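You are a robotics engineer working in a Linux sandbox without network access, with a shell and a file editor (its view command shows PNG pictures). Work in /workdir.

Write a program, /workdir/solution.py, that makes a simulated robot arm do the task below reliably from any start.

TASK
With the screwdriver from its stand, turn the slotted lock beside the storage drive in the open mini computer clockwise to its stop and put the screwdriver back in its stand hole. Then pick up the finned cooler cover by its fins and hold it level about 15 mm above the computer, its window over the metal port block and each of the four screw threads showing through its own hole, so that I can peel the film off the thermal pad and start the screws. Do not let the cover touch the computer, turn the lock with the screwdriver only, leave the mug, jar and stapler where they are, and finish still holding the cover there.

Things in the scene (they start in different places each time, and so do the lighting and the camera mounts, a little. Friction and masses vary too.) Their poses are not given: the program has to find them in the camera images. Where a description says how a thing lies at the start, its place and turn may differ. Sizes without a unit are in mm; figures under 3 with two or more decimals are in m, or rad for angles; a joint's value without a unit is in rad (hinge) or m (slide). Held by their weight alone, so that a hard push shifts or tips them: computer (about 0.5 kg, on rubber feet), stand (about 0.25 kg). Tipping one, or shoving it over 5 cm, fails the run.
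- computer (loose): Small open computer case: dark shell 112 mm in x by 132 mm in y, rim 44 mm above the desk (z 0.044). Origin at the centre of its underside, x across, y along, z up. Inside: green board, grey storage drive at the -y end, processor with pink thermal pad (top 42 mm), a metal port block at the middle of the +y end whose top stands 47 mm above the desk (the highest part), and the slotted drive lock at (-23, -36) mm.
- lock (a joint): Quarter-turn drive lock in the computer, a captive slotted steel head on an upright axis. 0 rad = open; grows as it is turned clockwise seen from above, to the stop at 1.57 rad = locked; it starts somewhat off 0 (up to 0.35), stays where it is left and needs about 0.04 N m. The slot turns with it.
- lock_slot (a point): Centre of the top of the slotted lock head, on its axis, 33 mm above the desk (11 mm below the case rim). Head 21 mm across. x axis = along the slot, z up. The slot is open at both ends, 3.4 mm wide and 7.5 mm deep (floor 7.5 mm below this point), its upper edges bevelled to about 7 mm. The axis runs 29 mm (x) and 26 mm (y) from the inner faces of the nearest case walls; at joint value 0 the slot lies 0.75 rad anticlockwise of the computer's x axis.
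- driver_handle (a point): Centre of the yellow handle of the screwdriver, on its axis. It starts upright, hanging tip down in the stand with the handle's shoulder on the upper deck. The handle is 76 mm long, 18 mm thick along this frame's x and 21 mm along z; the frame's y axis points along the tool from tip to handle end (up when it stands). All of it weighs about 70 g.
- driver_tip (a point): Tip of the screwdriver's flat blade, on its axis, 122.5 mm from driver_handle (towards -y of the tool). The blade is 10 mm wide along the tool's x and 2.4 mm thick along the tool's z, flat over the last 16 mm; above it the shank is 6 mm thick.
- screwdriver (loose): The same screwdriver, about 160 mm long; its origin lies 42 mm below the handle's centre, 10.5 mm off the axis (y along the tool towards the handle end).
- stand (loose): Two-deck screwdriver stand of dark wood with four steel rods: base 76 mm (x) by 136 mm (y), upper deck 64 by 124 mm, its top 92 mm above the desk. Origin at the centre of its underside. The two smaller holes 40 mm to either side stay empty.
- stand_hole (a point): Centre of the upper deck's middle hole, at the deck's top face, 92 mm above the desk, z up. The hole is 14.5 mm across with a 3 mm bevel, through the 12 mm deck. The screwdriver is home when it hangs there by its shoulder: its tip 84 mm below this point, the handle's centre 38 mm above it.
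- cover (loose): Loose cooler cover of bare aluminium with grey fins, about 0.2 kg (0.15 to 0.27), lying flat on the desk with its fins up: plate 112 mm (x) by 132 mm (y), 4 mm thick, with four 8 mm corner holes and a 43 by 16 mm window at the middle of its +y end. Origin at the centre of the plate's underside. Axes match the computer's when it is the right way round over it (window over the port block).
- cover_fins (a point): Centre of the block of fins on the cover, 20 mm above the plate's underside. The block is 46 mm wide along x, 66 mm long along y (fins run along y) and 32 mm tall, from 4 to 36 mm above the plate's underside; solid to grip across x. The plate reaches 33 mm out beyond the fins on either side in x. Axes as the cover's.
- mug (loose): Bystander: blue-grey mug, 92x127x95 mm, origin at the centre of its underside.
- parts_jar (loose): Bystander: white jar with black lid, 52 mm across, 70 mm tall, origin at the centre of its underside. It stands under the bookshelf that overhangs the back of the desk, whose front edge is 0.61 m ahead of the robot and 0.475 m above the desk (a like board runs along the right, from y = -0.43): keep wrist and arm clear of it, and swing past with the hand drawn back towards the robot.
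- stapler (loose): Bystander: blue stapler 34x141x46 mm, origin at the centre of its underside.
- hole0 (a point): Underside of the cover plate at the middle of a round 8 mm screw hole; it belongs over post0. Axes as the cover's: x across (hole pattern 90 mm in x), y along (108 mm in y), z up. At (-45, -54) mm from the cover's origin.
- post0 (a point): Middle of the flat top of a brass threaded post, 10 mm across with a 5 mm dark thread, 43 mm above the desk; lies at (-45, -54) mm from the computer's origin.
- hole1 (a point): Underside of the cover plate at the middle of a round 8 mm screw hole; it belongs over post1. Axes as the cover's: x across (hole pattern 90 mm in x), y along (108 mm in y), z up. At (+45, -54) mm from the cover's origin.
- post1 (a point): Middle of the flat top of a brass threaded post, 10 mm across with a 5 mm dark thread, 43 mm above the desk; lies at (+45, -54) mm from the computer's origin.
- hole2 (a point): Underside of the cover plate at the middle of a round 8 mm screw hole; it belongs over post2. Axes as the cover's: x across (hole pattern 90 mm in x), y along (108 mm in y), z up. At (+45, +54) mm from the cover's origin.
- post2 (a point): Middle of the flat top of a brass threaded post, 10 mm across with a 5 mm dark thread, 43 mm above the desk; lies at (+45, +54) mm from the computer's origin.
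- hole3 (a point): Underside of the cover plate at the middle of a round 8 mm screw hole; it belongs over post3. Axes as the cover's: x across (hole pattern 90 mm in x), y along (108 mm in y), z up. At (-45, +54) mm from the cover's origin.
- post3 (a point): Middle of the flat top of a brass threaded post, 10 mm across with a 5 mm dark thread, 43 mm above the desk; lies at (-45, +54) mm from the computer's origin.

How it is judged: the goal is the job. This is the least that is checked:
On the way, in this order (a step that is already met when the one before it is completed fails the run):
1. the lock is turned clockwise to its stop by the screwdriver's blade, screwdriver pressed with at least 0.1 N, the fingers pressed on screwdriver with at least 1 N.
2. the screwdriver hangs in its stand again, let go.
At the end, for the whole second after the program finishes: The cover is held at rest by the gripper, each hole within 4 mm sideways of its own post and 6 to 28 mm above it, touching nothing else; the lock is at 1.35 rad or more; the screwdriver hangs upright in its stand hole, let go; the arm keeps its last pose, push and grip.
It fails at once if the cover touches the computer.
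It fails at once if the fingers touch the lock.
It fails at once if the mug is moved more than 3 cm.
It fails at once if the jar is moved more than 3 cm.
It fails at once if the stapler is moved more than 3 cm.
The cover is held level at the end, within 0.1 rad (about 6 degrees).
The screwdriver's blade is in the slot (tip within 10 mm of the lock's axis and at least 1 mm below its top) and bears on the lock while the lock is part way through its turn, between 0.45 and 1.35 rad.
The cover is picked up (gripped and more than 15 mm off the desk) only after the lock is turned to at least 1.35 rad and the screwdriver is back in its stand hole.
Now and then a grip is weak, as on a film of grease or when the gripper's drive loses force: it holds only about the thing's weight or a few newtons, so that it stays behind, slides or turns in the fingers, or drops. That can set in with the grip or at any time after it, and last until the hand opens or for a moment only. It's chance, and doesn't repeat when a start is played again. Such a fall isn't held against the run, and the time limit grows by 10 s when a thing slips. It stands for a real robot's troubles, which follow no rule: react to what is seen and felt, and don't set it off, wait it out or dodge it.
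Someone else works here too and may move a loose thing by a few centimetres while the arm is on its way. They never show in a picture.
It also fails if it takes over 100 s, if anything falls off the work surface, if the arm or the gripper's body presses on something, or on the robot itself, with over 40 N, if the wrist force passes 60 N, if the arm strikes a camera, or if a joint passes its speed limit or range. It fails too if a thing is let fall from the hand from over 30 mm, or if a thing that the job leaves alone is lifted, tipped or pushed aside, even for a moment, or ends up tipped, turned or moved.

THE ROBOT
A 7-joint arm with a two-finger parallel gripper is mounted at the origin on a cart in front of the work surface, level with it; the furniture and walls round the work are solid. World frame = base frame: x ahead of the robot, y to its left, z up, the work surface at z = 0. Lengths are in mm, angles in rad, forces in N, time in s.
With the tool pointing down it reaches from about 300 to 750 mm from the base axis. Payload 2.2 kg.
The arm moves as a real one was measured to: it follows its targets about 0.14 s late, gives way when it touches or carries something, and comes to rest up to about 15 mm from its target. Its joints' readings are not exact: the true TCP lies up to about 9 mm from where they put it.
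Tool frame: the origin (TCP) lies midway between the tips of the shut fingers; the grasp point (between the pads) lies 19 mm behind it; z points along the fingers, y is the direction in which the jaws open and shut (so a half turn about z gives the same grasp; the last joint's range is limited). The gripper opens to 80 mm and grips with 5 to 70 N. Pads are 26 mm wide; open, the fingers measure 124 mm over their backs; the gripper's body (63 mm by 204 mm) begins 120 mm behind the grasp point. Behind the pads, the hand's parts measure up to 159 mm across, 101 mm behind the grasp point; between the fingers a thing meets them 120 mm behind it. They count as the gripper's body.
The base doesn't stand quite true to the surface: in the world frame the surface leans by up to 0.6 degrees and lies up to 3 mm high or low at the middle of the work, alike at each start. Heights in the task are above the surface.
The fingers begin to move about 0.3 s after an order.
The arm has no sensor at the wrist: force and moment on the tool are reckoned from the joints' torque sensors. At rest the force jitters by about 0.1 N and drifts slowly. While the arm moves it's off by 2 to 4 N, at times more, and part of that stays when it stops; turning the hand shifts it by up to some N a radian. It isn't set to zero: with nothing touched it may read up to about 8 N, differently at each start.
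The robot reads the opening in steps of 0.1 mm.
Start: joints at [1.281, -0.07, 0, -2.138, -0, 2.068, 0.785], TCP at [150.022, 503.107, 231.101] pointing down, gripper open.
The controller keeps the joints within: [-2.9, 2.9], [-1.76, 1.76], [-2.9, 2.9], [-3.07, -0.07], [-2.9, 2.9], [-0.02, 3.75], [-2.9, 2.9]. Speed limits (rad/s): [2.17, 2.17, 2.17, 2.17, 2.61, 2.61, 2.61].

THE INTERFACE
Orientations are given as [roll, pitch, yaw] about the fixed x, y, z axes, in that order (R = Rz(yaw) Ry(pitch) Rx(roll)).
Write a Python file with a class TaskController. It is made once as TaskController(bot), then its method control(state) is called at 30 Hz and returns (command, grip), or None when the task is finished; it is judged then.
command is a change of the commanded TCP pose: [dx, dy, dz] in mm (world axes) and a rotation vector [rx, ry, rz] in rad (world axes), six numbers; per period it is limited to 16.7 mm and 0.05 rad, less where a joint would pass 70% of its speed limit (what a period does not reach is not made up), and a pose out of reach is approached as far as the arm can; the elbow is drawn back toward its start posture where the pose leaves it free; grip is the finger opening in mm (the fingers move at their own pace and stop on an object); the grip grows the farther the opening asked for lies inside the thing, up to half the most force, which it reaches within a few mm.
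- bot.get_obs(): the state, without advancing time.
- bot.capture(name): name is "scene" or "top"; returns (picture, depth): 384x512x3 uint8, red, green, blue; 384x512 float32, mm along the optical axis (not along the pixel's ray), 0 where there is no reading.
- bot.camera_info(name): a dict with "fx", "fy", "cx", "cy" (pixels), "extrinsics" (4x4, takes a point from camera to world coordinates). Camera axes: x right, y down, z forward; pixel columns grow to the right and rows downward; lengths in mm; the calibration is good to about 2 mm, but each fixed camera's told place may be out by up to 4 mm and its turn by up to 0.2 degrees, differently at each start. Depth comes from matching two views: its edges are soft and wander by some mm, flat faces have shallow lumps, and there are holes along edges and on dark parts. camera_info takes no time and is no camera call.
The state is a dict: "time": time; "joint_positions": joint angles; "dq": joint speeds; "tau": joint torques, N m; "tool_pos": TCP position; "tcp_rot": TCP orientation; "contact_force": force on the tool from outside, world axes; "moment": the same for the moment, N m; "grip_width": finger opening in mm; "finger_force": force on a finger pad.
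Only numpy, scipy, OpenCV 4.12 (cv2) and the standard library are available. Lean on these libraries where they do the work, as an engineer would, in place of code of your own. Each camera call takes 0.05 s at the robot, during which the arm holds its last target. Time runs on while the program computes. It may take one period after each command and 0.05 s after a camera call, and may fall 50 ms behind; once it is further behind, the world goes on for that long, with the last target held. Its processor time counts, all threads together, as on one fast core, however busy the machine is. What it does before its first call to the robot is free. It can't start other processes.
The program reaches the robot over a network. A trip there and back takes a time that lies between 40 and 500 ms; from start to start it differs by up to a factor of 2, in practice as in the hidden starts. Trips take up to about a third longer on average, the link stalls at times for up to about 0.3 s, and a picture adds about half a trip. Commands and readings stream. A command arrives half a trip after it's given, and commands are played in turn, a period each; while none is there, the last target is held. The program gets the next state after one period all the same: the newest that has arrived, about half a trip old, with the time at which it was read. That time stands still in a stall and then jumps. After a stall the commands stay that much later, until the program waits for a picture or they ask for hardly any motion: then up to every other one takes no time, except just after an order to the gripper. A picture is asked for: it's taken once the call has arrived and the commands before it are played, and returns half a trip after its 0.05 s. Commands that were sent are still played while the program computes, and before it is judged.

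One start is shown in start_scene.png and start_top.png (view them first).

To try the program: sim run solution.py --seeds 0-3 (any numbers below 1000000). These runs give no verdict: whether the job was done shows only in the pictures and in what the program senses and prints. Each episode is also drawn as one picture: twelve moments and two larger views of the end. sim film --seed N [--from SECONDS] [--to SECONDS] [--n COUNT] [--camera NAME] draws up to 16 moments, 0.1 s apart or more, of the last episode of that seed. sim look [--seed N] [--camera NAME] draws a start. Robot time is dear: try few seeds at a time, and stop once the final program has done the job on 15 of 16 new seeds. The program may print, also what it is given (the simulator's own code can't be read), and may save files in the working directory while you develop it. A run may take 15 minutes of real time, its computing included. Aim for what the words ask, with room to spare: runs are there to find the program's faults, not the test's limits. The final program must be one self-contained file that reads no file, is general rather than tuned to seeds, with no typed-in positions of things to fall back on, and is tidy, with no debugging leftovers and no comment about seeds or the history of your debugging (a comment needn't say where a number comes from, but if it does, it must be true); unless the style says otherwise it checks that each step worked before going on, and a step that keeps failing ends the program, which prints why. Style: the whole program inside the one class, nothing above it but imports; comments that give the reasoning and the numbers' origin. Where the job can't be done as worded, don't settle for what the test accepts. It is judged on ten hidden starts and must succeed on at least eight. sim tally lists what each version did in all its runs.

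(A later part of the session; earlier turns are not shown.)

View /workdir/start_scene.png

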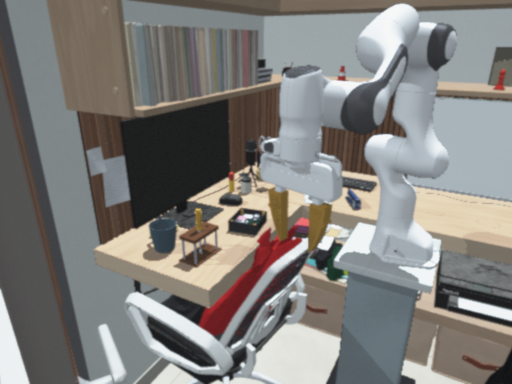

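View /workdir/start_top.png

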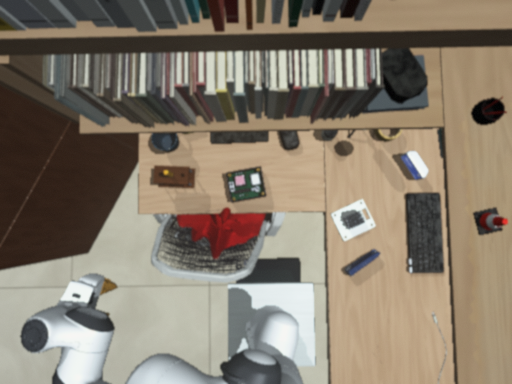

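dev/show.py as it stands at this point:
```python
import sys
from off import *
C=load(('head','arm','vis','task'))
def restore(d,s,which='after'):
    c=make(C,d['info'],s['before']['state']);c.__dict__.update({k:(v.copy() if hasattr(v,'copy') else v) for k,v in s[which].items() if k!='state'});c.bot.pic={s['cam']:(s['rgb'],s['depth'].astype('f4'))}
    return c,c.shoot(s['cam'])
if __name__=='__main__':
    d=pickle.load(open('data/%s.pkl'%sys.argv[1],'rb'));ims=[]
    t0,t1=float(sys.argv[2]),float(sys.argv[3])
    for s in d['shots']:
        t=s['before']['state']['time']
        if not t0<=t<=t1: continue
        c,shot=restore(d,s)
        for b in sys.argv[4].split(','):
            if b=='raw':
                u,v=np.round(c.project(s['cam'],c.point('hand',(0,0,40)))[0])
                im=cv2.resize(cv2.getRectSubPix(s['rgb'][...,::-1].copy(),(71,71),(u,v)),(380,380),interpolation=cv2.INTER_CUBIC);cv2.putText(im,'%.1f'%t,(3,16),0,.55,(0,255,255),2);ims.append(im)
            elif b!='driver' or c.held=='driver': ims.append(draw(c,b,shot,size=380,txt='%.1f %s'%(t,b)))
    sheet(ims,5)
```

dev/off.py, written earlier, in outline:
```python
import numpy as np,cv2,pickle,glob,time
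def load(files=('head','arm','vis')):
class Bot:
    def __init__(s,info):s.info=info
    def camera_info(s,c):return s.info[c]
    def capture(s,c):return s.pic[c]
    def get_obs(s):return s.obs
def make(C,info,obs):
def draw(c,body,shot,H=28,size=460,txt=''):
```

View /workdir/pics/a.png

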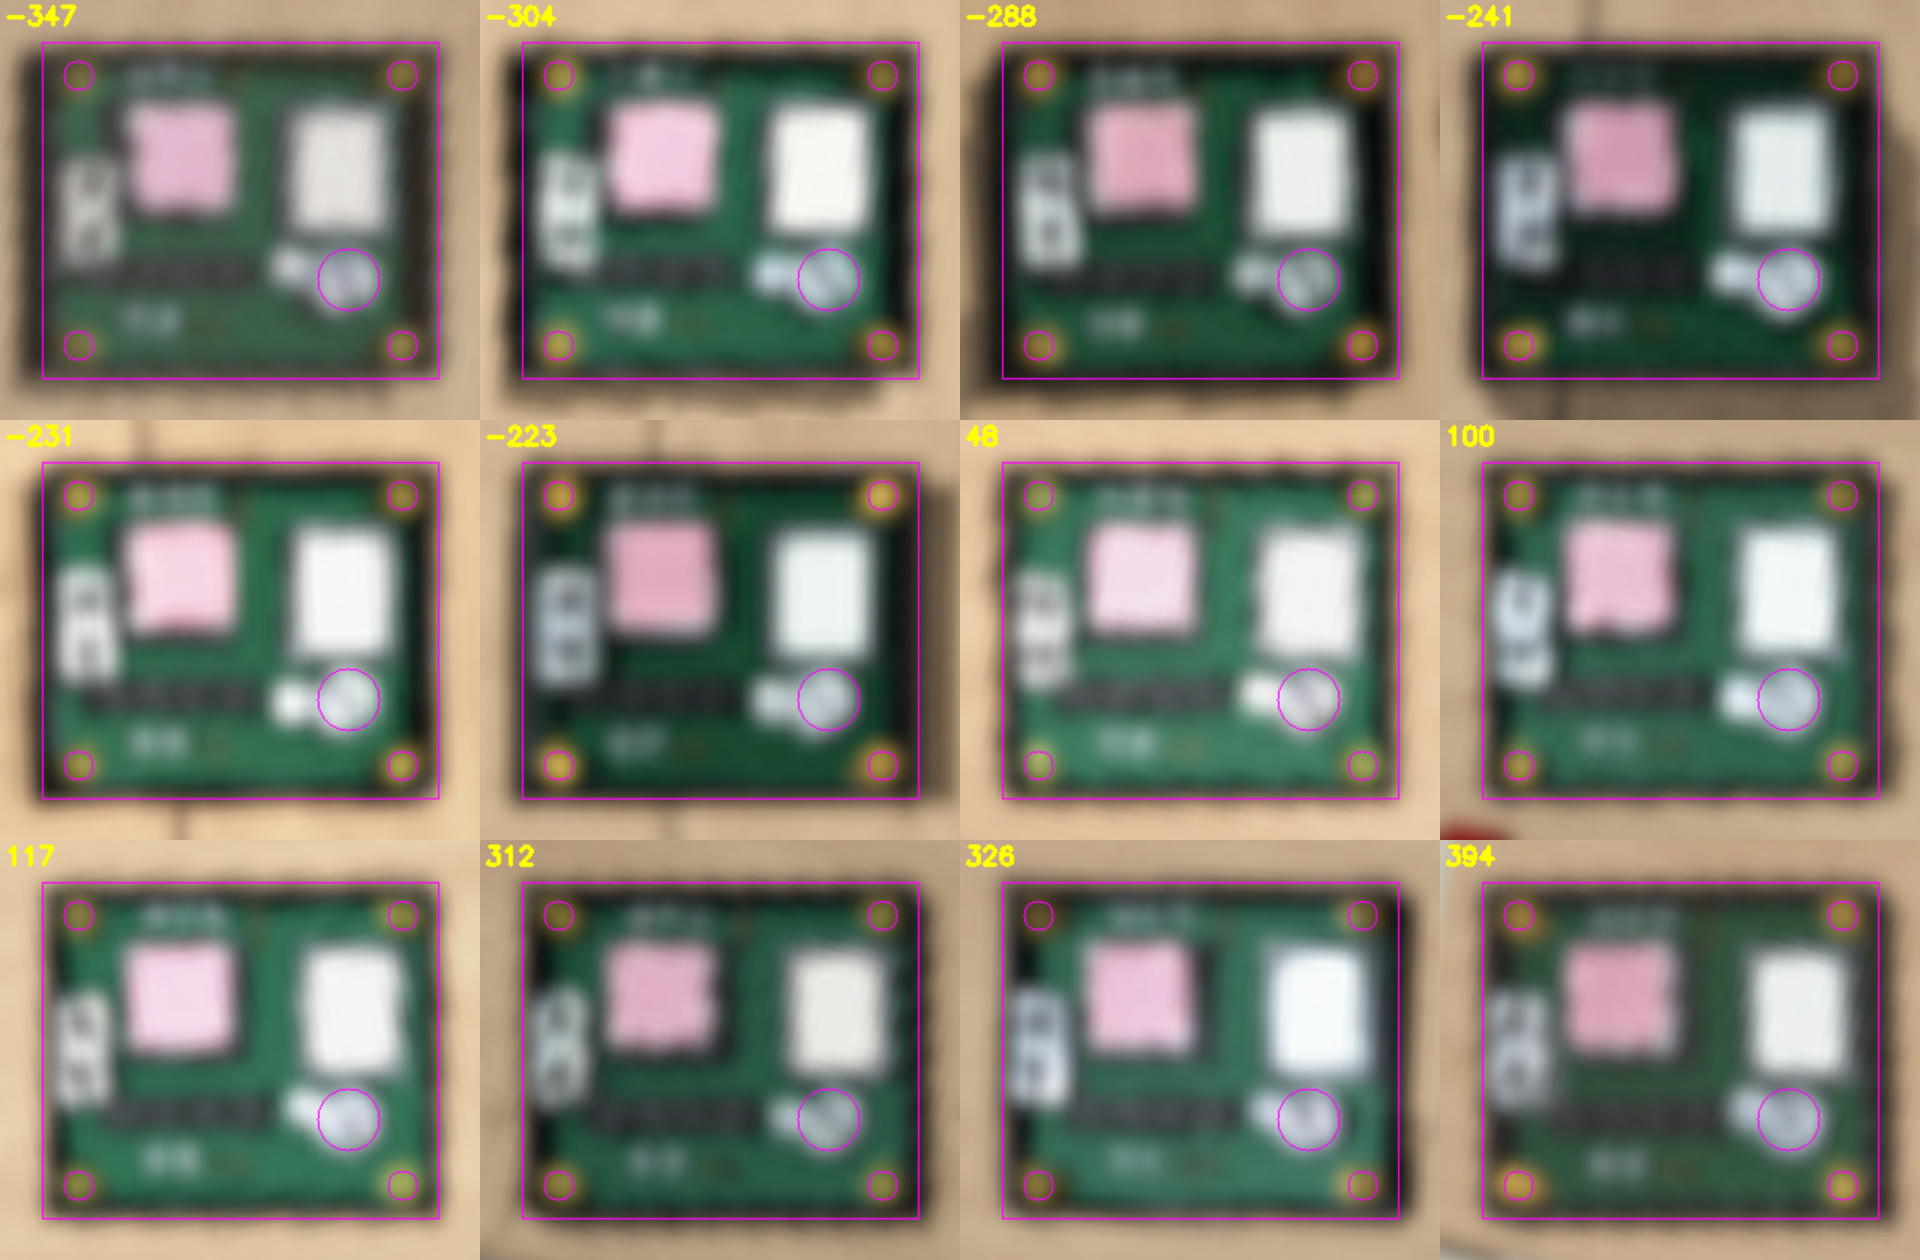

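```bash
cd /workdir/dev; cat > t12.py <<'E'
from show import *
d=pickle.load(open('../data/%s.pkl'%sys.argv[1],'rb'));t0,t1=float(sys.argv[2]),float(sys.argv[3])
s=[s for s in d['shots'] if s['before']['state']['time']<t0][-1];c,shot=restore(d,s);lock=float(sys.argv[4])
ac=np.array([-np.sin(.75-lock),np.cos(.75-lock),0]);al=np.array([ac[1],-ac[0],0]);R=c.place('computer')[:3,:3];F0=None
for m,st,p,Rr,g in d['log'][::3]:
    if t0<=st['time']<=t1:
        c.state=st;t=c.tip();F=np.array(st['contact_force']);F0=F if F0 is None else F0
        e=c.hand()[:3,3]-p
        print('%.1f %-5s side %5.1f along %5.1f z %5.2f | lead %5.1f | Fs %5.1f Fz %5.1f w %.2f'%(st['time'],m,t@ac,t@al,t[2],-e@R@ac,(F-F0)@R@ac,(F-F0)[2],st['grip_width']))
E
python3 t12.py r34323 18.2 21.8 .306; echo; python3 t12.py r66492 23.7 26.6 .196; echo; python3 t12.py r96831 17.1 21.4 .231
```

```text
18.2 free  side   0.4 along  -0.0 z  8.02 | lead  -0.4 | Fs   0.0 Fz   0.0 w 16.16
18.3 free  side   0.4 along  -0.1 z  7.89 | lead  -0.5 | Fs  -0.2 Fz  -0.1 w 16.16
18.4 press side   0.5 along  -0.6 z  6.70 | lead  -0.5 | Fs  -0.7 Fz   0.1 w 16.16
18.5 press side   0.5 along  -0.9 z  4.74 | lead  -0.5 | Fs  -0.7 Fz  -0.5 w 16.16
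18.6 press side   0.4 along  -1.2 z  2.72 | lead  -0.4 | Fs  -0.5 Fz  -1.2 w 16.16
18.7 press side   0.4 along  -0.9 z  1.45 | lead  -0.4 | Fs   0.8 Fz  -1.0 w 16.16
18.8 press side   0.4 along  -0.8 z  0.14 | lead  -0.4 | Fs   1.5 Fz   0.5 w 16.16
18.9 press side   0.4 along  -0.3 z -1.34 | lead  -0.4 | Fs   0.4 Fz   6.7 w 16.16
19.0 press side   0.4 along  -0.2 z -1.34 | lead  -0.3 | Fs  -0.1 Fz   6.8 w 16.26
19.1 press side   0.3 along  -0.1 z -1.47 | lead  -0.3 | Fs  -0.1 Fz   7.9 w 16.26
19.2 press side   0.3 along  -0.0 z -1.51 | lead  -0.3 | Fs   0.1 Fz   8.3 w 16.26
19.3 press side   0.3 along  -0.0 z -1.51 | lead  -0.3 | Fs   0.1 Fz   8.3 w 16.26
19.4 drag  side   0.3 along  -0.0 z -1.51 | lead  -0.2 | Fs   0.1 Fz   8.4 w 16.26
19.5 drag  side   0.3 along  -0.0 z -1.51 | lead  -0.0 | Fs   0.3 Fz   8.6 w 16.26
19.6 drag  side   0.3 along  -0.0 z -1.51 | lead   0.1 | Fs   0.7 Fz   8.3 w 16.26
19.7 drag  side   0.3 along   0.1 z -1.33 | lead  -2.7 | Fs   0.6 Fz   5.9 w 16.26
19.8 drag  side   0.4 along  -0.0 z -1.09 | lead  -3.9 | Fs   0.8 Fz   3.5 w 16.26
19.9 drag  side   0.3 along  -0.1 z -1.07 | lead  -4.9 | Fs   1.8 Fz   3.4 w 16.26
20.0 drag  side  -0.7 along  -0.2 z -1.07 | lead  -5.0 | Fs   1.5 Fz   1.6 w 16.26
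20.1 drag  side  -2.4 along   0.2 z -1.09 | lead   2.4 | Fs   1.5 Fz  -1.0 w 16.16
20.2 drag  side  -5.5 along   1.0 z -2.17 | lead   6.5 | Fs   1.5 Fz   1.9 w 16.16
20.3 drag  side  -7.1 along   1.2 z -2.51 | lead   9.2 | Fs   1.2 Fz   2.2 w 16.16
20.4 drag  side  -5.2 along   1.3 z -2.49 | lead   8.4 | Fs   0.7 Fz   0.9 w 16.16
20.5 drag  side  -0.6 along   1.4 z -2.76 | lead   5.0 | Fs   0.4 Fz   0.8 w 16.16
20.6 drag  side   2.9 along   1.4 z -2.94 | lead  -3.6 | Fs  -3.1 Fz   1.3 w 16.16
20.7 drag  side   3.0 along   1.4 z -2.94 | lead  -4.8 | Fs  -3.0 Fz   1.0 w 16.16
20.8 drag  side   3.0 along   1.4 z -2.94 | lead  -5.9 | Fs  -3.1 Fz   1.0 w 16.16
20.9 drag  side   0.5 along   1.2 z -2.97 | lead  -4.5 | Fs   0.6 Fz   0.8 w 16.16
21.0 press side  -2.8 along   0.7 z -3.13 | lead   0.9 | Fs   2.3 Fz  -1.7 w 16.16
21.1 press side  -4.5 along  -0.1 z -3.59 | lead   2.6 | Fs   3.0 Fz   0.9 w 16.16
21.2 press side  -4.7 along  -0.3 z -3.75 | lead   2.7 | Fs   2.4 Fz   1.1 w 16.16
21.3 press side  -4.4 along  -0.7 z -4.26 | lead   2.5 | Fs   1.8 Fz   1.1 w 16.16
21.4 press side  -3.7 along  -0.5 z -7.11 | lead   1.7 | Fs   1.4 Fz  -0.1 w 16.16
21.5 press side  -3.5 along   0.2 z -8.81 | lead   1.5 | Fs   1.5 Fz   8.7 w 16.26
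21.6 press side  -3.5 along   0.2 z -8.80 | lead   1.5 | Fs   1.6 Fz   9.2 w 16.26
21.7 press side  -3.5 along   0.2 z -8.79 | lead   1.5 | Fs   1.7 Fz   9.3 w 16.26

23.8 free  side  -0.1 along  -0.2 z  6.50 | lead   0.1 | Fs   0.0 Fz   0.0 w 16.16
23.9 press side  -0.1 along  -0.3 z  6.24 | lead   0.1 | Fs   0.1 Fz   0.8 w 16.16
24.0 press side  -0.1 along  -0.6 z  5.40 | lead   0.1 | Fs   0.3 Fz   0.7 w 16.16
24.1 press side  -0.1 along  -1.0 z  3.64 | lead   0.0 | Fs  -0.8 Fz   0.6 w 16.16
24.2 press side  -0.1 along  -1.0 z  2.24 | lead   0.0 | Fs   0.7 Fz   0.9 w 16.16
24.3 press side  -0.1 along  -0.8 z  1.26 | lead   0.0 | Fs   1.3 Fz   4.6 w 16.16
24.4 press side  -0.1 along  -0.7 z  1.19 | lead   0.0 | Fs   1.8 Fz   5.8 w 16.16
24.5 press side  -0.1 along  -0.5 z  1.02 | lead   0.0 | Fs   0.9 Fz   7.3 w 16.26
24.6 press side  -0.1 along  -0.4 z  0.90 | lead  -0.0 | Fs   0.8 Fz   8.6 w 16.26
24.7 press side  -0.1 along  -0.3 z  0.81 | lead  -0.0 | Fs   0.9 Fz   9.8 w 16.26
24.8 press side  -0.1 along  -0.3 z  0.81 | lead  -0.0 | Fs   0.8 Fz   9.6 w 16.36
24.9 drag  side  -0.1 along  -0.2 z  0.81 | lead  -0.0 | Fs   0.9 Fz   9.4 w 16.36
25.0 drag  side  -0.1 along  -0.1 z  0.82 | lead  -0.1 | Fs   1.0 Fz   9.3 w 16.36
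25.1 drag  side  -0.1 along  -0.1 z  0.82 | lead  -0.1 | Fs   1.2 Fz   9.6 w 16.36
25.2 drag  side  -0.1 along  -0.0 z  0.87 | lead   2.3 | Fs   1.2 Fz   8.7 w 16.36
25.3 drag  side  -0.1 along  -0.2 z  1.27 | lead   3.4 | Fs   1.3 Fz   3.6 w 16.26
25.4 drag  side  -0.1 along  -0.1 z  1.39 | lead   4.5 | Fs   0.8 Fz   2.9 w 16.26
25.5 drag  side   0.5 along  -0.1 z  1.39 | lead   5.0 | Fs  -0.3 Fz   2.5 w 16.26
25.6 drag  side   1.4 along  -0.1 z  1.37 | lead   5.3 | Fs  -0.2 Fz   0.7 w 16.16
25.7 drag  side   3.6 along  -0.6 z  0.42 | lead  -3.7 | Fs  -1.6 Fz   1.5 w 16.16
25.8 drag  side   5.0 along  -1.1 z -0.64 | lead  -6.2 | Fs  -0.6 Fz   1.2 w 16.16
25.9 press side   5.3 along  -1.4 z -1.14 | lead   0.2 | Fs  -0.4 Fz   1.7 w 16.16
26.0 press side   2.3 along  -1.5 z -1.32 | lead   3.1 | Fs   0.2 Fz  -1.5 w 16.16
26.1 press side   0.3 along  -0.9 z -1.52 | lead   5.3 | Fs   1.5 Fz  -0.2 w 16.16
26.2 press side   2.3 along  -0.1 z -2.41 | lead   3.2 | Fs  -0.2 Fz   1.0 w 16.16
26.3 press side   4.5 along   0.2 z -5.82 | lead   0.8 | Fs  -0.7 Fz  -0.0 w 16.16
26.4 press side   4.5 along   0.7 z -6.40 | lead   0.6 | Fs  -0.2 Fz   8.0 w 16.26
26.5 press side   4.4 along   0.7 z -6.41 | lead   0.7 | Fs   0.3 Fz   8.1 w 16.26
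26.6 press side   4.4 along   0.7 z -6.41 | lead   0.7 | Fs   0.2 Fz   8.3 w 16.26

17.2 free  side  -0.6 along   0.4 z  6.43 | lead   0.4 | Fs   0.0 Fz   0.0 w 16.16
17.3 free  side  -0.3 along  -0.0 z  5.95 | lead   0.2 | Fs  -0.2 Fz   0.2 w 16.16
17.4 press side   0.2 along  -0.5 z  4.59 | lead  -0.1 | Fs  -1.2 Fz  -1.7 w 16.16
17.5 press side   0.5 along  -0.8 z  2.85 | lead  -0.4 | Fs  -0.5 Fz   2.1 w 16.16
17.5 press side   0.1 along  -0.8 z  2.83 | lead  -0.1 | Fs  -1.2 Fz   1.7 w 16.16
17.7 press side  -0.2 along  -0.7 z  2.75 | lead   0.2 | Fs  -0.2 Fz   2.3 w 16.16
17.8 press side  -0.5 along  -0.6 z  2.62 | lead   0.4 | Fs   0.8 Fz   3.8 w 16.16
17.9 press side  -0.9 along  -0.4 z  2.42 | lead   0.7 | Fs   1.5 Fz   7.1 w 16.16
18.0 press side  -1.2 along  -0.3 z  2.31 | lead   0.9 | Fs   1.8 Fz   7.8 w 16.16
18.1 press side  -1.4 along  -0.2 z  2.25 | lead   1.1 | Fs   1.8 Fz   8.4 w 16.16
18.1 press side  -1.4 along  -0.2 z  2.24 | lead   1.1 | Fs   1.7 Fz   8.9 w 16.16
18.2 press side  -1.4 along  -0.2 z  2.20 | lead   1.0 | Fs   1.3 Fz   9.4 w 16.16
18.4 drag  side  -1.4 along  -0.2 z  2.21 | lead   0.5 | Fs   1.2 Fz   9.4 w 16.16
18.5 drag  side  -1.4 along  -0.1 z  2.21 | lead  -0.2 | Fs   1.2 Fz   9.5 w 16.16
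18.5 drag  side  -1.5 along  -0.1 z  2.35 | lead  -0.3 | Fs   1.4 Fz   7.6 w 16.16
18.7 drag  side  -1.0 along  -0.2 z  2.79 | lead   2.5 | Fs  -0.3 Fz   2.6 w 16.16
18.8 drag  side  -0.7 along  -0.4 z  2.88 | lead   3.4 | Fs  -1.1 Fz   1.1 w 16.16
18.9 drag  side  -0.7 along  -0.3 z  2.87 | lead   4.4 | Fs  -1.4 Fz   1.9 w 16.16
18.9 drag  side  -0.5 along  -0.3 z  2.82 | lead   5.3 | Fs  -2.4 Fz   2.3 w 16.16
19.1 drag  side  -0.1 along  -0.3 z  2.85 | lead   6.0 | Fs  -2.8 Fz   1.6 w 16.16
19.1 drag  side   0.2 along  -0.3 z  2.85 | lead   6.7 | Fs  -3.0 Fz   1.9 w 16.16
19.2 drag  side   0.5 along  -0.3 z  2.86 | lead   7.4 | Fs  -3.3 Fz   2.1 w 16.16
19.4 drag  side   1.0 along  -0.3 z  2.86 | lead   7.9 | Fs  -3.2 Fz   1.2 w 16.16
19.4 drag  side   1.4 along  -0.2 z  2.87 | lead   8.4 | Fs  -3.9 Fz   1.0 w 16.16
19.6 drag  side   2.2 along   0.4 z  2.88 | lead  -3.0 | Fs  -3.6 Fz   1.1 w 16.16
19.6 drag  side   3.1 along   0.9 z  2.89 | lead  -5.0 | Fs  -2.1 Fz   1.5 w 16.16
19.8 drag  side   4.0 along   1.3 z  2.91 | lead  -7.0 | Fs  -1.5 Fz   0.1 w 16.16
19.9 drag  side   3.2 along   0.5 z  2.98 | lead  -7.2 | Fs  -2.2 Fz  -1.5 w 16.16
19.9 drag  side   2.1 along  -0.0 z  2.94 | lead  -7.0 | Fs  -1.0 Fz   0.8 w 16.16
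20.0 drag  side   1.0 along  -0.2 z  2.93 | lead  -6.8 | Fs  -0.3 Fz   0.8 w 16.16
20.1 drag  side   0.2 along  -0.2 z  2.92 | lead  -6.9 | Fs   0.6 Fz   0.5 w 16.16
20.2 drag  side  -0.4 along  -0.0 z  2.95 | lead  -7.3 | Fs   0.2 Fz   0.0 w 16.16
20.4 drag  side  -1.6 along   0.1 z  2.89 | lead  -7.3 | Fs   1.1 Fz  -0.8 w 16.16
20.5 drag  side  -3.0 along  -0.4 z  2.29 | lead   4.1 | Fs  -1.4 Fz  -2.0 w 16.16
20.6 drag  side  -4.4 along  -1.2 z  0.79 | lead   6.7 | Fs  -1.5 Fz   0.1 w 16.16
20.7 press side  -3.5 along  -1.3 z -0.40 | lead  -0.7 | Fs  -3.6 Fz   0.3 w 16.16
20.8 press side  -2.6 along  -0.4 z -1.17 | lead  -1.6 | Fs  -2.3 Fz   1.0 w 16.16
20.9 press side  -2.7 along  -0.1 z -1.38 | lead  -1.6 | Fs  -2.0 Fz  -0.7 w 16.16
20.9 press side  -3.2 along  -0.3 z -2.20 | lead  -1.2 | Fs  -1.1 Fz  -0.0 w 16.16
21.1 press side  -3.8 along  -0.4 z -4.95 | lead  -0.6 | Fs  -2.1 Fz   8.0 w 16.16
21.1 press side  -4.8 along  -0.1 z -4.80 | lead   0.2 | Fs  -1.9 Fz   4.7 w 16.16
21.3 press side  -4.9 along  -0.1 z -4.73 | lead   0.3 | Fs  -1.1 Fz   3.8 w 16.16
21.4 press side  -5.0 along  -0.1 z -4.70 | lead   0.2 | Fs  -0.8 Fz   3.8 w 16.16
```

```bash
cd /workdir/dev; cat > t13.py <<'E'
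from show import *
ims=[]
for a in sys.argv[1:]:
    n,t=a.split(':');d=pickle.load(open('../data/%s.pkl'%n,'rb'))
    s=min([s for s in d['shots'] if s['cam']=='top'],key=lambda s:abs(s['before']['state']['time']-float(t)))
    c,shot=restore(d,s,'before');ims.append(draw(c,'cover',shot,H=50,size=480,txt=a))
sheet(ims,4)
E
python3 t13.py r96831:85.1 r96831:88.6 r47895:65 r47895:70.3 r66492:46.8 r66492:57.9 r34323:42.5 r34323:53
```

View /workdir/pics/a.png

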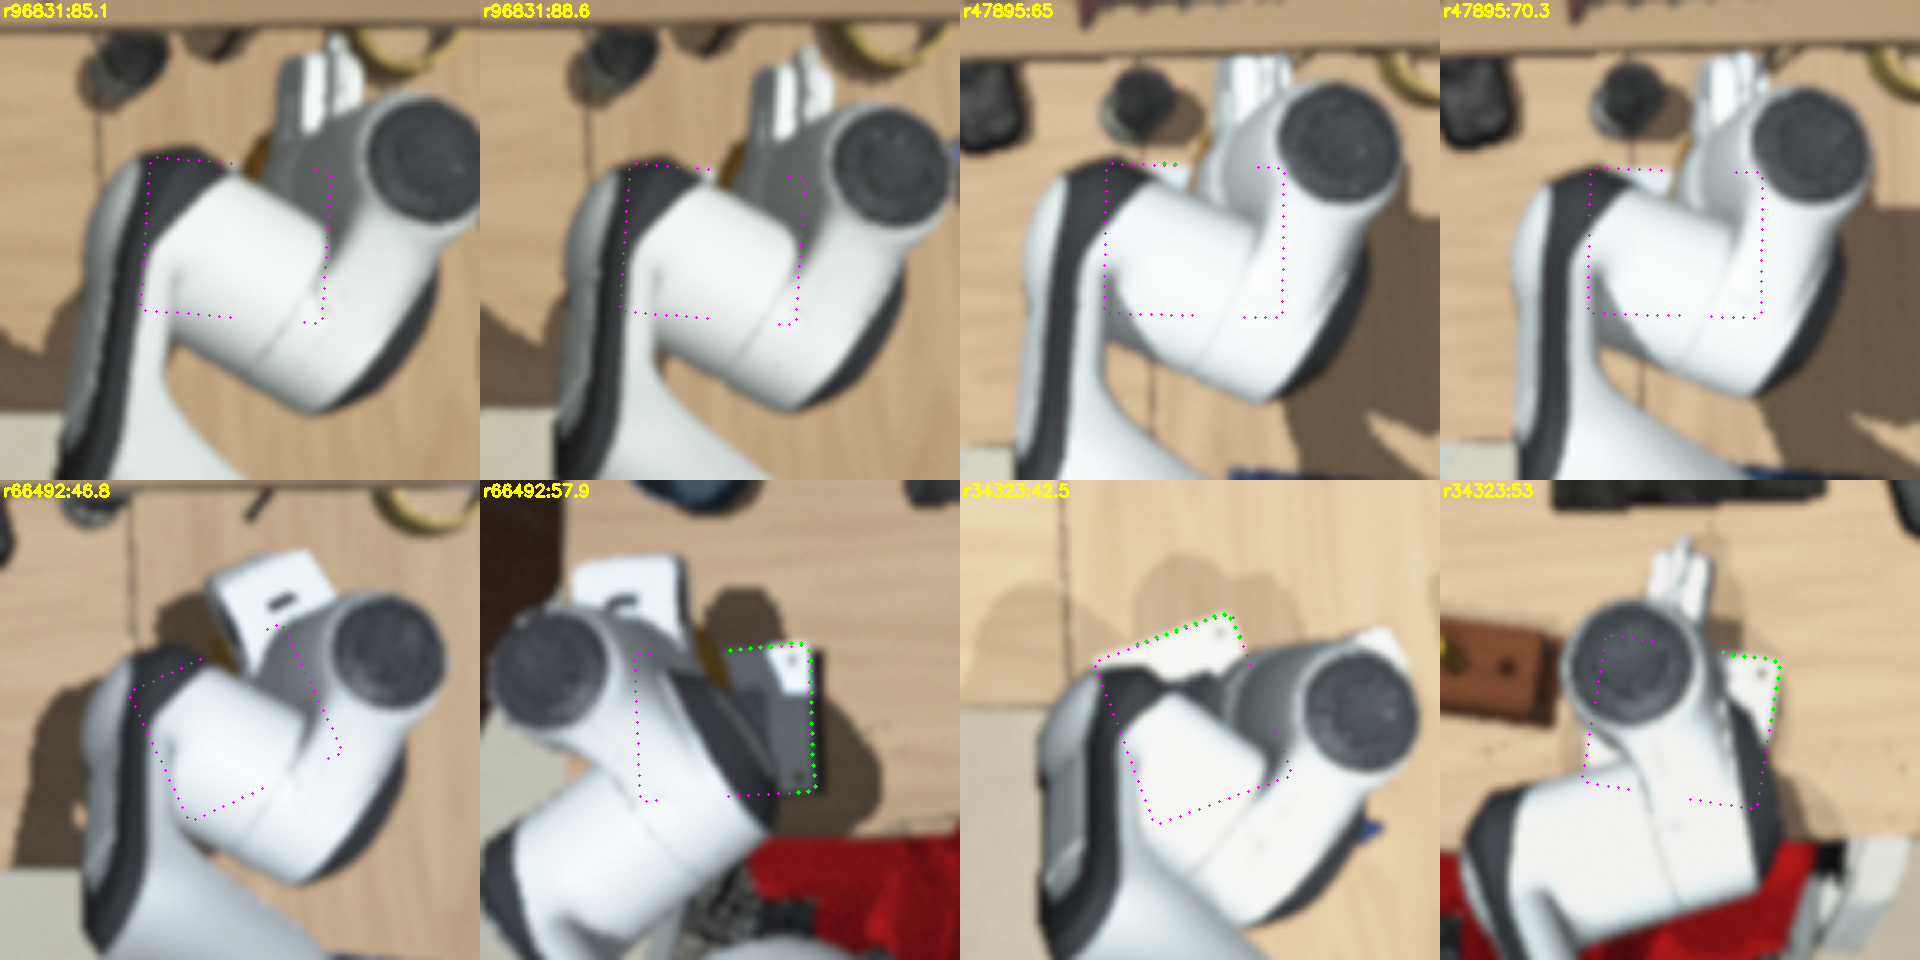

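```bash
cd /workdir/dev; cat > t14.py <<'E'
from show import *
for n in sys.argv[1:]:
    d=pickle.load(open('../data/%s.pkl'%n,'rb'));S=d['shots'];x5=S[5]['after']['x']
    print(n,S[5]['after']['x'][22:31])
    for i,s in enumerate(S):
        if s['cam']=='top' and s['before']['held']=='cover':
            o=[]
            c,shot=restore(d,s,'before')
            x=c.x.copy();p0=c.point('cover',(0,0,0))
            for early in(0,1):
                c.x=x.copy()
                if early:
                    c.x[:22]=x5[:22];c.x[31:37]=0;c.x[37:]=x5[37:]
                c.P=np.eye(len(x))*1e-12;c.loosen(c.SLIP,[8,8,0,0,0,0]);c.loosen(c.bias('cover','top'),[0,0,.05]);p0=c.point('cover',(0,0,0));f=c.refine('cover',shot)
                o+=[c.point('cover',(0,0,0))[:2]-p0[:2]]
            if f>0: print('  %.1f'%c.state['time'],p0,'fit %.2f'%f,'now',o[0],'early',o[1])
E
python3 t14.py r31063 r96831 r47895 r66492 r34323
```

```text
r31063 [ 505.52  100.12    0.16  512.55  349.61    0.26  443.5  -251.81    2.26]
  42.2 [ 443.08 -252.11   20.48] fit 1.00 now [0.22 0.67] early [0.58 0.63]
  46.8 [504.87 101.62  99.55] fit 1.00 now [-2.84  0.96] early [-2.67  2.02]
  49.9 [506.27 100.14  59.78] fit 1.00 now [-1.56  0.34] early [-1.36  1.7 ]
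  51.5 [505.08  99.69  59.55] fit 1.00 now [-1.04 -0.19] early [-0.96  1.3 ]
  63.3 [ 440.79 -252.7    18.7 ] fit 1.00 now [-0.07  0.33] early [0.92 1.08]
  67.9 [505.79 102.4   98.98] fit 1.00 now [0.54 1.41] early [1. 2.]
  71.1 [505.71 100.82  58.78] fit 1.00 now [-1.94  0.4 ] early [-1.45  1.19]
  73.1 [504.93  99.99  58.65] fit 1.00 now [-0.79  0.7 ] early [-0.36  1.62]
r96831 [ 534.53 -291.46   -0.1   505.13  -31.85   -0.07  512.58  298.96    2.17]
  41.7 [514.82 298.52  20.68] fit 1.00 now [0.4  0.05] early [-0.05  1.13]
  60.3 [514.3  298.78  18.88] fit 1.00 now [0.37 0.  ] early [0.29 1.35]
  78.7 [513.84 299.04  18.32] fit 1.00 now [ 0.3  -0.03] early [0.41 1.42]
r47895 [ 544.75 -223.55   -0.04  499.98  330.12    0.    482.67   74.42   -3.13]
  59.8 [473.03  72.63  18.55] fit 1.00 now [-1.25  0.39] early [-1.42  1.4 ]
r66492 [ 513.75  328.76    0.05  525.35  -29.78    0.01  527.87 -286.49    0.41]
  53.3 [501.11 351.06  99.77] fit 1.00 now [ 0.44 -0.09] early [ 0.7  -1.63]
  55.5 [500.88 351.72  58.95] fit 1.00 now [-0.13 -0.08] early [ 0.25 -1.71]
  56.7 [501.38 352.42  59.62] fit 1.00 now [ 0.05 -0.07] early [ 0.42 -1.73]
  57.9 [500.27 352.13  58.67] fit 1.00 now [ 0.33 -0.28] early [ 0.64 -2.07]
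r34323 [ 502.18  116.58   -0.19  551.42  278.66   -0.16  400.66 -298.54    1.88]
  42.5 [ 401.35 -299.17   21.33] fit 1.00 now [0.33 1.79] early [-0.48  1.56]
  49.0 [503.5  114.99  99.32] fit 1.00 now [-0.63  0.58] early [-0.14  2.61]
  52.0 [502.2  114.22  58.12] fit 1.00 now [-0.02 -0.18] early [0.09 1.96]
  53.0 [501.87 114.11  57.88] fit 1.00 now [-0.4   0.17] early [-0.3   2.22]
```

```bash
cd /workdir/dev; cat > t15.py <<'E'
from off import *
C=load()
for f in sorted(glob.glob('../data/g*.pkl')):
    d=pickle.load(open(f,'rb'));c=make(C,{k:d[k+'_info'] for k in('top','scene')},d['obs']);c.bot.pic={k:d[k][0] for k in('top','scene')}
    pl=[];cor=c.correct;c.correct=lambda H,r,n:pl.append(r*[1,1e3,1e3])
    top=c.shoot('top');c.shoot('scene');c.correct=cor
    c.tint={};top=c.shoot('top');c.P[2,2]+=100;x=c.x.copy()
    c.detect('cover',top);c.detect('computer',top)
    # apparent size of post pattern
    rows,w=c.measure('computer',top);e=rows[4]==0;b=rows[0][e]-c.point('computer',(0,0,43));uv=c.project('top',rows[0][e])[0]-c.project('top',c.point('computer',(0,0,43)))[0];r=(uv*rows[1][e]).sum(1)
    print(*pl,'%.4f'%(r@rows[2][e]/(r@r)))
E
python3 t15.py
```

```text
Traceback (most recent call last):
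  File "/workdir/dev/t15.py", line 10, in <module>
    rows,w=c.measure('computer',top);e=rows[4]==0;b=rows[0][e]-c.point('computer',(0,0,43));uv=c.project('top',rows[0][e])[0]-c.project('top',c.point('computer',(0,0,43)))[0];r=(uv*rows[1][e]).sum(1)
                                                               ^^^^^^^
AttributeError: 'TaskController' object has no attribute 'point'. Did you mean: 'tint'?
```

```bash
cd /workdir/dev; sed -i "s/C=load()/C=load(('head','arm','vis','task'))/" t15.py; python3 t15.py
```

```text
[ 4.8   5.71 -2.88] [-3.76  5.57 -4.1 ] -0.0005
[-3.23  2.21  0.21] [-2.18 16.03 -2.84] -0.0035
[-2.85  5.44 -3.97] [-0.66 17.69 -8.01] -0.0024
[ 3.66  8.95 -1.94] [-5.05  9.09 -4.85] -0.0047
[ 3.45  4.66 -1.04] [-2.28  7.75 -5.26] 0.0005
[ 3.89  4.52 -5.38] [-2.04 12.28 -8.11] 0.0028
[ 3.66  4.34 -3.17] [ 0.07 13.55 -7.78] 0.0006
[-1.65  6.89 -4.03] [ 2.99 12.97 -6.56] 0.0029
[ 3.69  6.96 -4.54] [-0.55 14.68 -5.79] 0.0013
[ 0.28 10.11 -3.51] [-0.44 14.96 -9.83] 0.0020
[ 1.12  6.99 -4.25] [ 4.65 12.68 -7.19] -0.0001
[-0.85  6.1  -2.78] [-3.04 10.82 -4.88] 0.0006
```

```bash
cd /workdir/dev; cat > t16.py <<'E'
from show import *
def test(c,scene):
    x,P=c.x.copy(),c.P.copy();drops,guesses=np.arange(0,21,2.),[]
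    for tip in np.arange(-.35,.36,.07):
        c.x[c.SLIP][4]=tip;score=c.search('cover',scene,c.place('cover',q=scene['q']),np.outer(drops,(0,0,-1)));guesses.append((score.max(),drops[score.argmax()],tip))
    _,drop,tip=max(guesses);c.x[c.SLIP][[2,4]]=x[c.SLIP][2]+drop,tip;c.loosen(c.SLIP,[1,0,2,0,.04,0]);other=c.refine('cover',scene);drop,tip=(c.x-x)[c.SLIP][[2,4]];c.x,c.P=x.copy(),P.copy()
    fit=c.refine('cover',scene);c.x,c.P=x,P
    return np.array([fit,other,drop,tip])
for n in sys.argv[1:]:
    d=pickle.load(open('../data/%s.pkl'%n,'rb'))
    for s in d['shots']:
        if s['cam']=='scene' and s['before']['held']=='cover':
            c,shot=restore(d,s,'before');rgb=dict(shot,cold=shot['rgb'],cold_light=shot['rgb_light'])
            o=[test(c,shot),test(c,rgb)]
            c.x[c.SLIP][2]-=6;o+=[test(c,shot),test(c,rgb)];c.x[c.SLIP][2]+=6;c.x[c.SLIP][4]+=.09;o+=[test(c,shot),test(c,rgb)]
            print(n,'%.1f'%c.state['time'],*[' '.join('%5.2f'%v for v in a)+' |' for a in o])
E
python3 t16.py r31063 r96831 r47895 r66492 r34323
cat > t17.py <<'E'
from off import *
C=load(('head','arm','vis','task'));out=[]
for f in sorted(glob.glob('../data/g*.pkl')):
    d=pickle.load(open(f,'rb'));c=make(C,{k:d[k+'_info'] for k in('top','scene')},d['obs']);c.bot.pic={k:d[k][0] for k in('top','scene')}
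    top=c.shoot('top');c.detect('stand',top);T=c.place('stand');c.x[c.bias('stand','top')]=0
    rows,w=c.measure('stand',top);world,n,off,sig,e=rows;b=c.apply(np.linalg.inv(T),world)
    r=[np.median(off[(e>0)&m&z]) if ((e>0)&m&z).any() else np.nan for z in(b[:,2]>50,b[:,2]<50) for m in(b[:,1]>61,b[:,1]<-61)]
    out.append(np.r_[c.x[25:28],r,off[e==0]])
print('x y yaw deck+y deck-y base+y base-y spot u v');print(np.array(sorted(out,key=lambda r:r[1])))
E
python3 t17.py 2>&1 | tail -14
```

```text
r31063 42.0  1.00  1.00  1.37  0.01 |  0.92  0.96  1.62  0.02 |  0.15  1.00  7.37  0.01 |  0.23  0.96  7.62  0.02 |  0.60  1.00  1.37 -0.08 |  0.60  0.96  1.62 -0.07 |
r31063 46.5  0.94  0.94  0.73 -0.01 |  0.90  0.90  0.08 -0.02 |  0.10  0.94  6.73 -0.01 |  0.19  0.90  6.08 -0.02 |  0.23  0.94  0.73 -0.10 |  0.23  0.90  0.08 -0.11 |
r31063 49.7  0.88  0.91  0.79 -0.01 |  0.88  0.84 -0.00 -0.01 |  0.13  0.91  6.79 -0.01 |  0.10  0.84  6.00 -0.01 |  0.29  0.91  0.79 -0.10 |  0.29  0.84 -0.00 -0.10 |
r31063 51.3  0.88  0.90  0.55 -0.00 |  0.84  0.81 -0.23 -0.01 |  0.17  0.88  5.93 -0.00 |  0.10  0.81  5.77 -0.01 |  0.29  0.90  0.55 -0.09 |  0.29  0.81 -0.23 -0.10 |
r31063 52.2  0.88  0.88  0.60 -0.00 |  0.84  0.84 -0.15 -0.01 |  0.17  0.88  6.60 -0.00 |  0.13  0.84  5.85 -0.01 |  0.32  0.88  0.60 -0.09 |  0.29  0.84 -0.15 -0.10 |
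r31063 63.1  1.00  1.00  0.99  0.01 |  0.92  0.96  0.39  0.02 |  0.15  1.00  6.99  0.01 |  0.23  0.96  6.39  0.02 |  0.64  1.00  0.99 -0.08 |  0.64  0.96  0.39 -0.07 |
r31063 67.8  0.94  0.94  0.02 -0.01 |  0.94  0.90 -0.18 -0.02 |  0.13  0.94  6.02 -0.01 |  0.06  0.90  5.82 -0.02 |  0.25  0.94  0.02 -0.10 |  0.25  0.90 -0.18 -0.11 |
r31063 70.9  0.91  0.94  0.72 -0.01 |  0.88  0.87  0.58 -0.01 |  0.07  0.94  6.72 -0.01 |  0.10  0.87  6.58 -0.01 |  0.32  0.94  0.72 -0.10 |  0.29  0.87  0.58 -0.10 |
r31063 72.9  0.88  0.88  0.57 -0.00 |  0.84  0.81 -0.20 -0.01 |  0.17  0.88  6.57 -0.00 |  0.13  0.81  5.80 -0.01 |  0.35  0.88  0.57 -0.09 |  0.35  0.81 -0.20 -0.10 |
r96831 41.5  1.00  0.97  1.35  0.01 |  0.82  0.89  1.79  0.02 |  0.37  0.97  7.35  0.01 |  0.32  0.89  7.79  0.02 |  0.63  0.97  1.35 -0.08 |  0.61  0.89  1.79 -0.07 |
r96831 47.7  0.56  0.75 10.88 -0.16 |  0.44  0.33 17.53 -0.37 |  0.04  0.75 16.88 -0.16 |  0.16  0.32 20.55 -0.19 |  0.44  0.75 10.88 -0.25 |  0.28  0.33 17.53 -0.46 |
r96831 60.1  1.00  1.00  1.00  0.01 |  0.92  0.87  1.43  0.01 |  0.37  1.00  7.00  0.01 |  0.29  0.87  7.43  0.01 |  0.63  1.00  1.00 -0.08 |  0.61  0.87  1.43 -0.08 |
r96831 66.4  0.60  0.79  9.41 -0.15 |  0.56  0.40 17.41 -0.36 |  0.04  0.79 15.41 -0.15 |  0.12  0.27 21.59 -0.37 |  0.35  0.79  9.41 -0.24 |  0.31  0.40 17.41 -0.45 |
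r96831 78.5  1.00  1.00  0.75  0.01 |  0.92  0.87  1.11  0.01 |  0.37  1.00  6.75  0.01 |  0.29  0.87  7.11  0.01 |  0.61  1.00  0.75 -0.08 |  0.66  0.87  1.11 -0.08 |
r96831 84.9  0.57  0.68  9.36 -0.15 |  0.39  0.29 15.45 -0.37 |  0.04  0.68 15.36 -0.15 |  0.12  0.29 21.45 -0.37 |  0.33  0.68  9.36 -0.24 |  0.29  0.29 15.45 -0.46 |
r96831 87.5  0.64  0.59  2.99 -0.01 |  0.64  0.48 13.51 -0.19 |  0.05  0.59  8.99 -0.01 |  0.14  0.48 19.51 -0.19 |  0.45  0.59  2.99 -0.10 |  0.40  0.48 13.51 -0.28 |
r96831 88.3  0.65  0.65  2.96 -0.01 |  0.65  0.48  3.77  0.13 |  0.00  0.45 12.99  0.09 |  0.09  0.48  9.77  0.13 |  0.42  0.65  2.96 -0.10 |  0.42  0.48  3.77  0.04 |
r47895 49.2  0.00  0.81 18.05 -0.01 |  0.19  0.65 18.81  0.01 |  0.00  0.69 22.84 -0.02 |  0.26  0.59 22.78 -0.01 |  0.00  0.81 18.05 -0.10 |  0.26  0.65 18.81 -0.08 |
r47895 59.6  0.84  0.84  1.40  0.01 |  0.84  0.80  1.32  0.01 |  0.19  0.84  7.40  0.01 |  0.19  0.80  7.32  0.01 |  0.45  0.84  1.40 -0.08 |  0.42  0.80  1.32 -0.08 |
r47895 64.8  0.80  0.77 -0.67  0.06 |  0.80  0.84  1.92 -0.02 |  0.12  0.77  3.76  0.08 |  0.04  0.84  7.92 -0.02 |  0.73  0.77 -0.67 -0.03 |  0.35  0.84  1.92 -0.11 |
r47895 68.0  0.88  0.92  1.69 -0.01 |  0.72  0.72  0.65 -0.01 |  0.12  0.92  7.69 -0.01 |  0.24  0.72  6.65 -0.01 |  0.27  0.92  1.69 -0.10 |  0.23  0.72  0.65 -0.10 |
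r47895 70.1  0.88  0.88  1.35 -0.01 |  0.68  0.68  0.31 -0.01 |  0.04  0.88  7.35 -0.01 |  0.16  0.68  6.31 -0.01 |  0.27  0.88  1.35 -0.10 |  0.27  0.68  0.31 -0.10 |
r66492 46.5  0.89  0.89 -1.03 -0.01 |  0.79  0.79 -0.72 -0.01 |  0.60  0.89  4.09 -0.01 |  0.50  0.74  0.53 -0.08 |  0.50  0.89 -1.03 -0.10 |  0.44  0.79 -0.72 -0.10 |
r66492 52.9  0.95  0.97 -0.53  0.01 |  0.72  0.90 -0.79  0.02 |  0.28  0.97  5.47  0.01 |  0.38  0.90  4.72  0.02 |  0.62  0.97 -0.53 -0.08 |  0.60  0.90 -0.79 -0.07 |
r66492 55.1  0.88  0.88 -0.31  0.01 |  0.78  0.72 -0.58  0.01 |  0.03  0.88  5.69  0.01 |  0.03  0.72  5.42  0.01 |  0.26  0.88 -0.31 -0.08 |  0.36  0.72 -0.58 -0.08 |
r66492 56.4  0.88  0.88 -0.07  0.00 |  0.78  0.78 -0.29  0.01 |  0.03  0.88  5.93  0.00 |  0.12  0.78  5.17  0.01 |  0.23  0.88 -0.07 -0.09 |  0.31  0.78 -0.29 -0.08 |
r66492 57.5  0.90  0.88 -0.33  0.00 |  0.82  0.78 -0.52  0.01 |  0.03  0.88  5.67  0.00 |  0.12  0.78  5.48  0.01 |  0.31  0.88 -0.33 -0.09 |  0.33  0.78 -0.52 -0.08 |
r34323 42.3  1.00  1.00  0.85  0.01 |  0.92  0.88 -0.18  0.01 |  0.31  1.00  6.85  0.01 |  0.35  0.88  5.82  0.01 |  0.69  1.00  0.85 -0.08 |  0.68  0.88 -0.18 -0.08 |
r34323 48.5  1.00  1.00  0.19 -0.01 |  0.94  0.97  0.34 -0.03 |  0.00  1.00  6.19 -0.01 |  0.09  0.97  6.34 -0.03 |  0.48  1.00  0.19 -0.10 |  0.18  0.97  0.34 -0.12 |
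r34323 51.7  0.84  0.84  0.14 -0.01 |  0.81  0.84  0.72 -0.01 |  0.06  0.84  6.14 -0.01 |  0.09  0.84  6.72 -0.01 |  0.24  0.84  0.14 -0.10 |  0.18  0.84  0.72 -0.10 |
r34323 52.6  0.81  0.75  0.80 -0.01 |  0.81  0.84  0.74 -0.01 |  0.09  0.84  6.21 -0.01 |  0.09  0.84  6.74 -0.01 |  0.24  0.75  0.80 -0.10 |  0.27  0.84  0.74 -0.10 |
x y yaw deck+y deck-y base+y base-y spot u v
[[ 494.57 -254.83   -0.26    0.33    0.11    0.23   -0.1     0.1     0.1 ]
 [ 522.6   -31.7     0.02    1.52    0.06    0.1     0.22   -0.01    0.  ]
 [ 502.52  -28.37   -0.07     nan   -0.03    0.16   -0.12    0.06    0.04]
 [ 477.27   -1.97    0.04     nan    0.63    0.11   -0.04   -0.05   -0.03]
 [ 554.24   92.26   -0.26    0.06    0.32   -0.07    0.14   -0.09   -0.07]
 [ 489.71  118.4    -0.09    0.11     nan   -0.01    0.22   -0.09   -0.06]
 [ 511.48  276.01    0.2     0.08    0.46   -0.1     0.18   -0.23   -0.08]
 [ 547.8   278.41   -0.17   -0.08     nan   -0.15    0.04   -0.19    0.08]
 [ 509.38  298.46    0.06    0.1     0.85    0.14    0.32   -0.15   -0.19]
 [ 501.02  330.63    0.      0.04     nan    0.13    0.28   -0.39   -0.03]
 [ 552.36  337.66    0.22    0.09    0.71   -0.03    0.19   -0.18   -0.08]
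 [ 515.69  349.91    0.26    0.04    0.54   -0.04    0.23   -0.23    0.03]]
```

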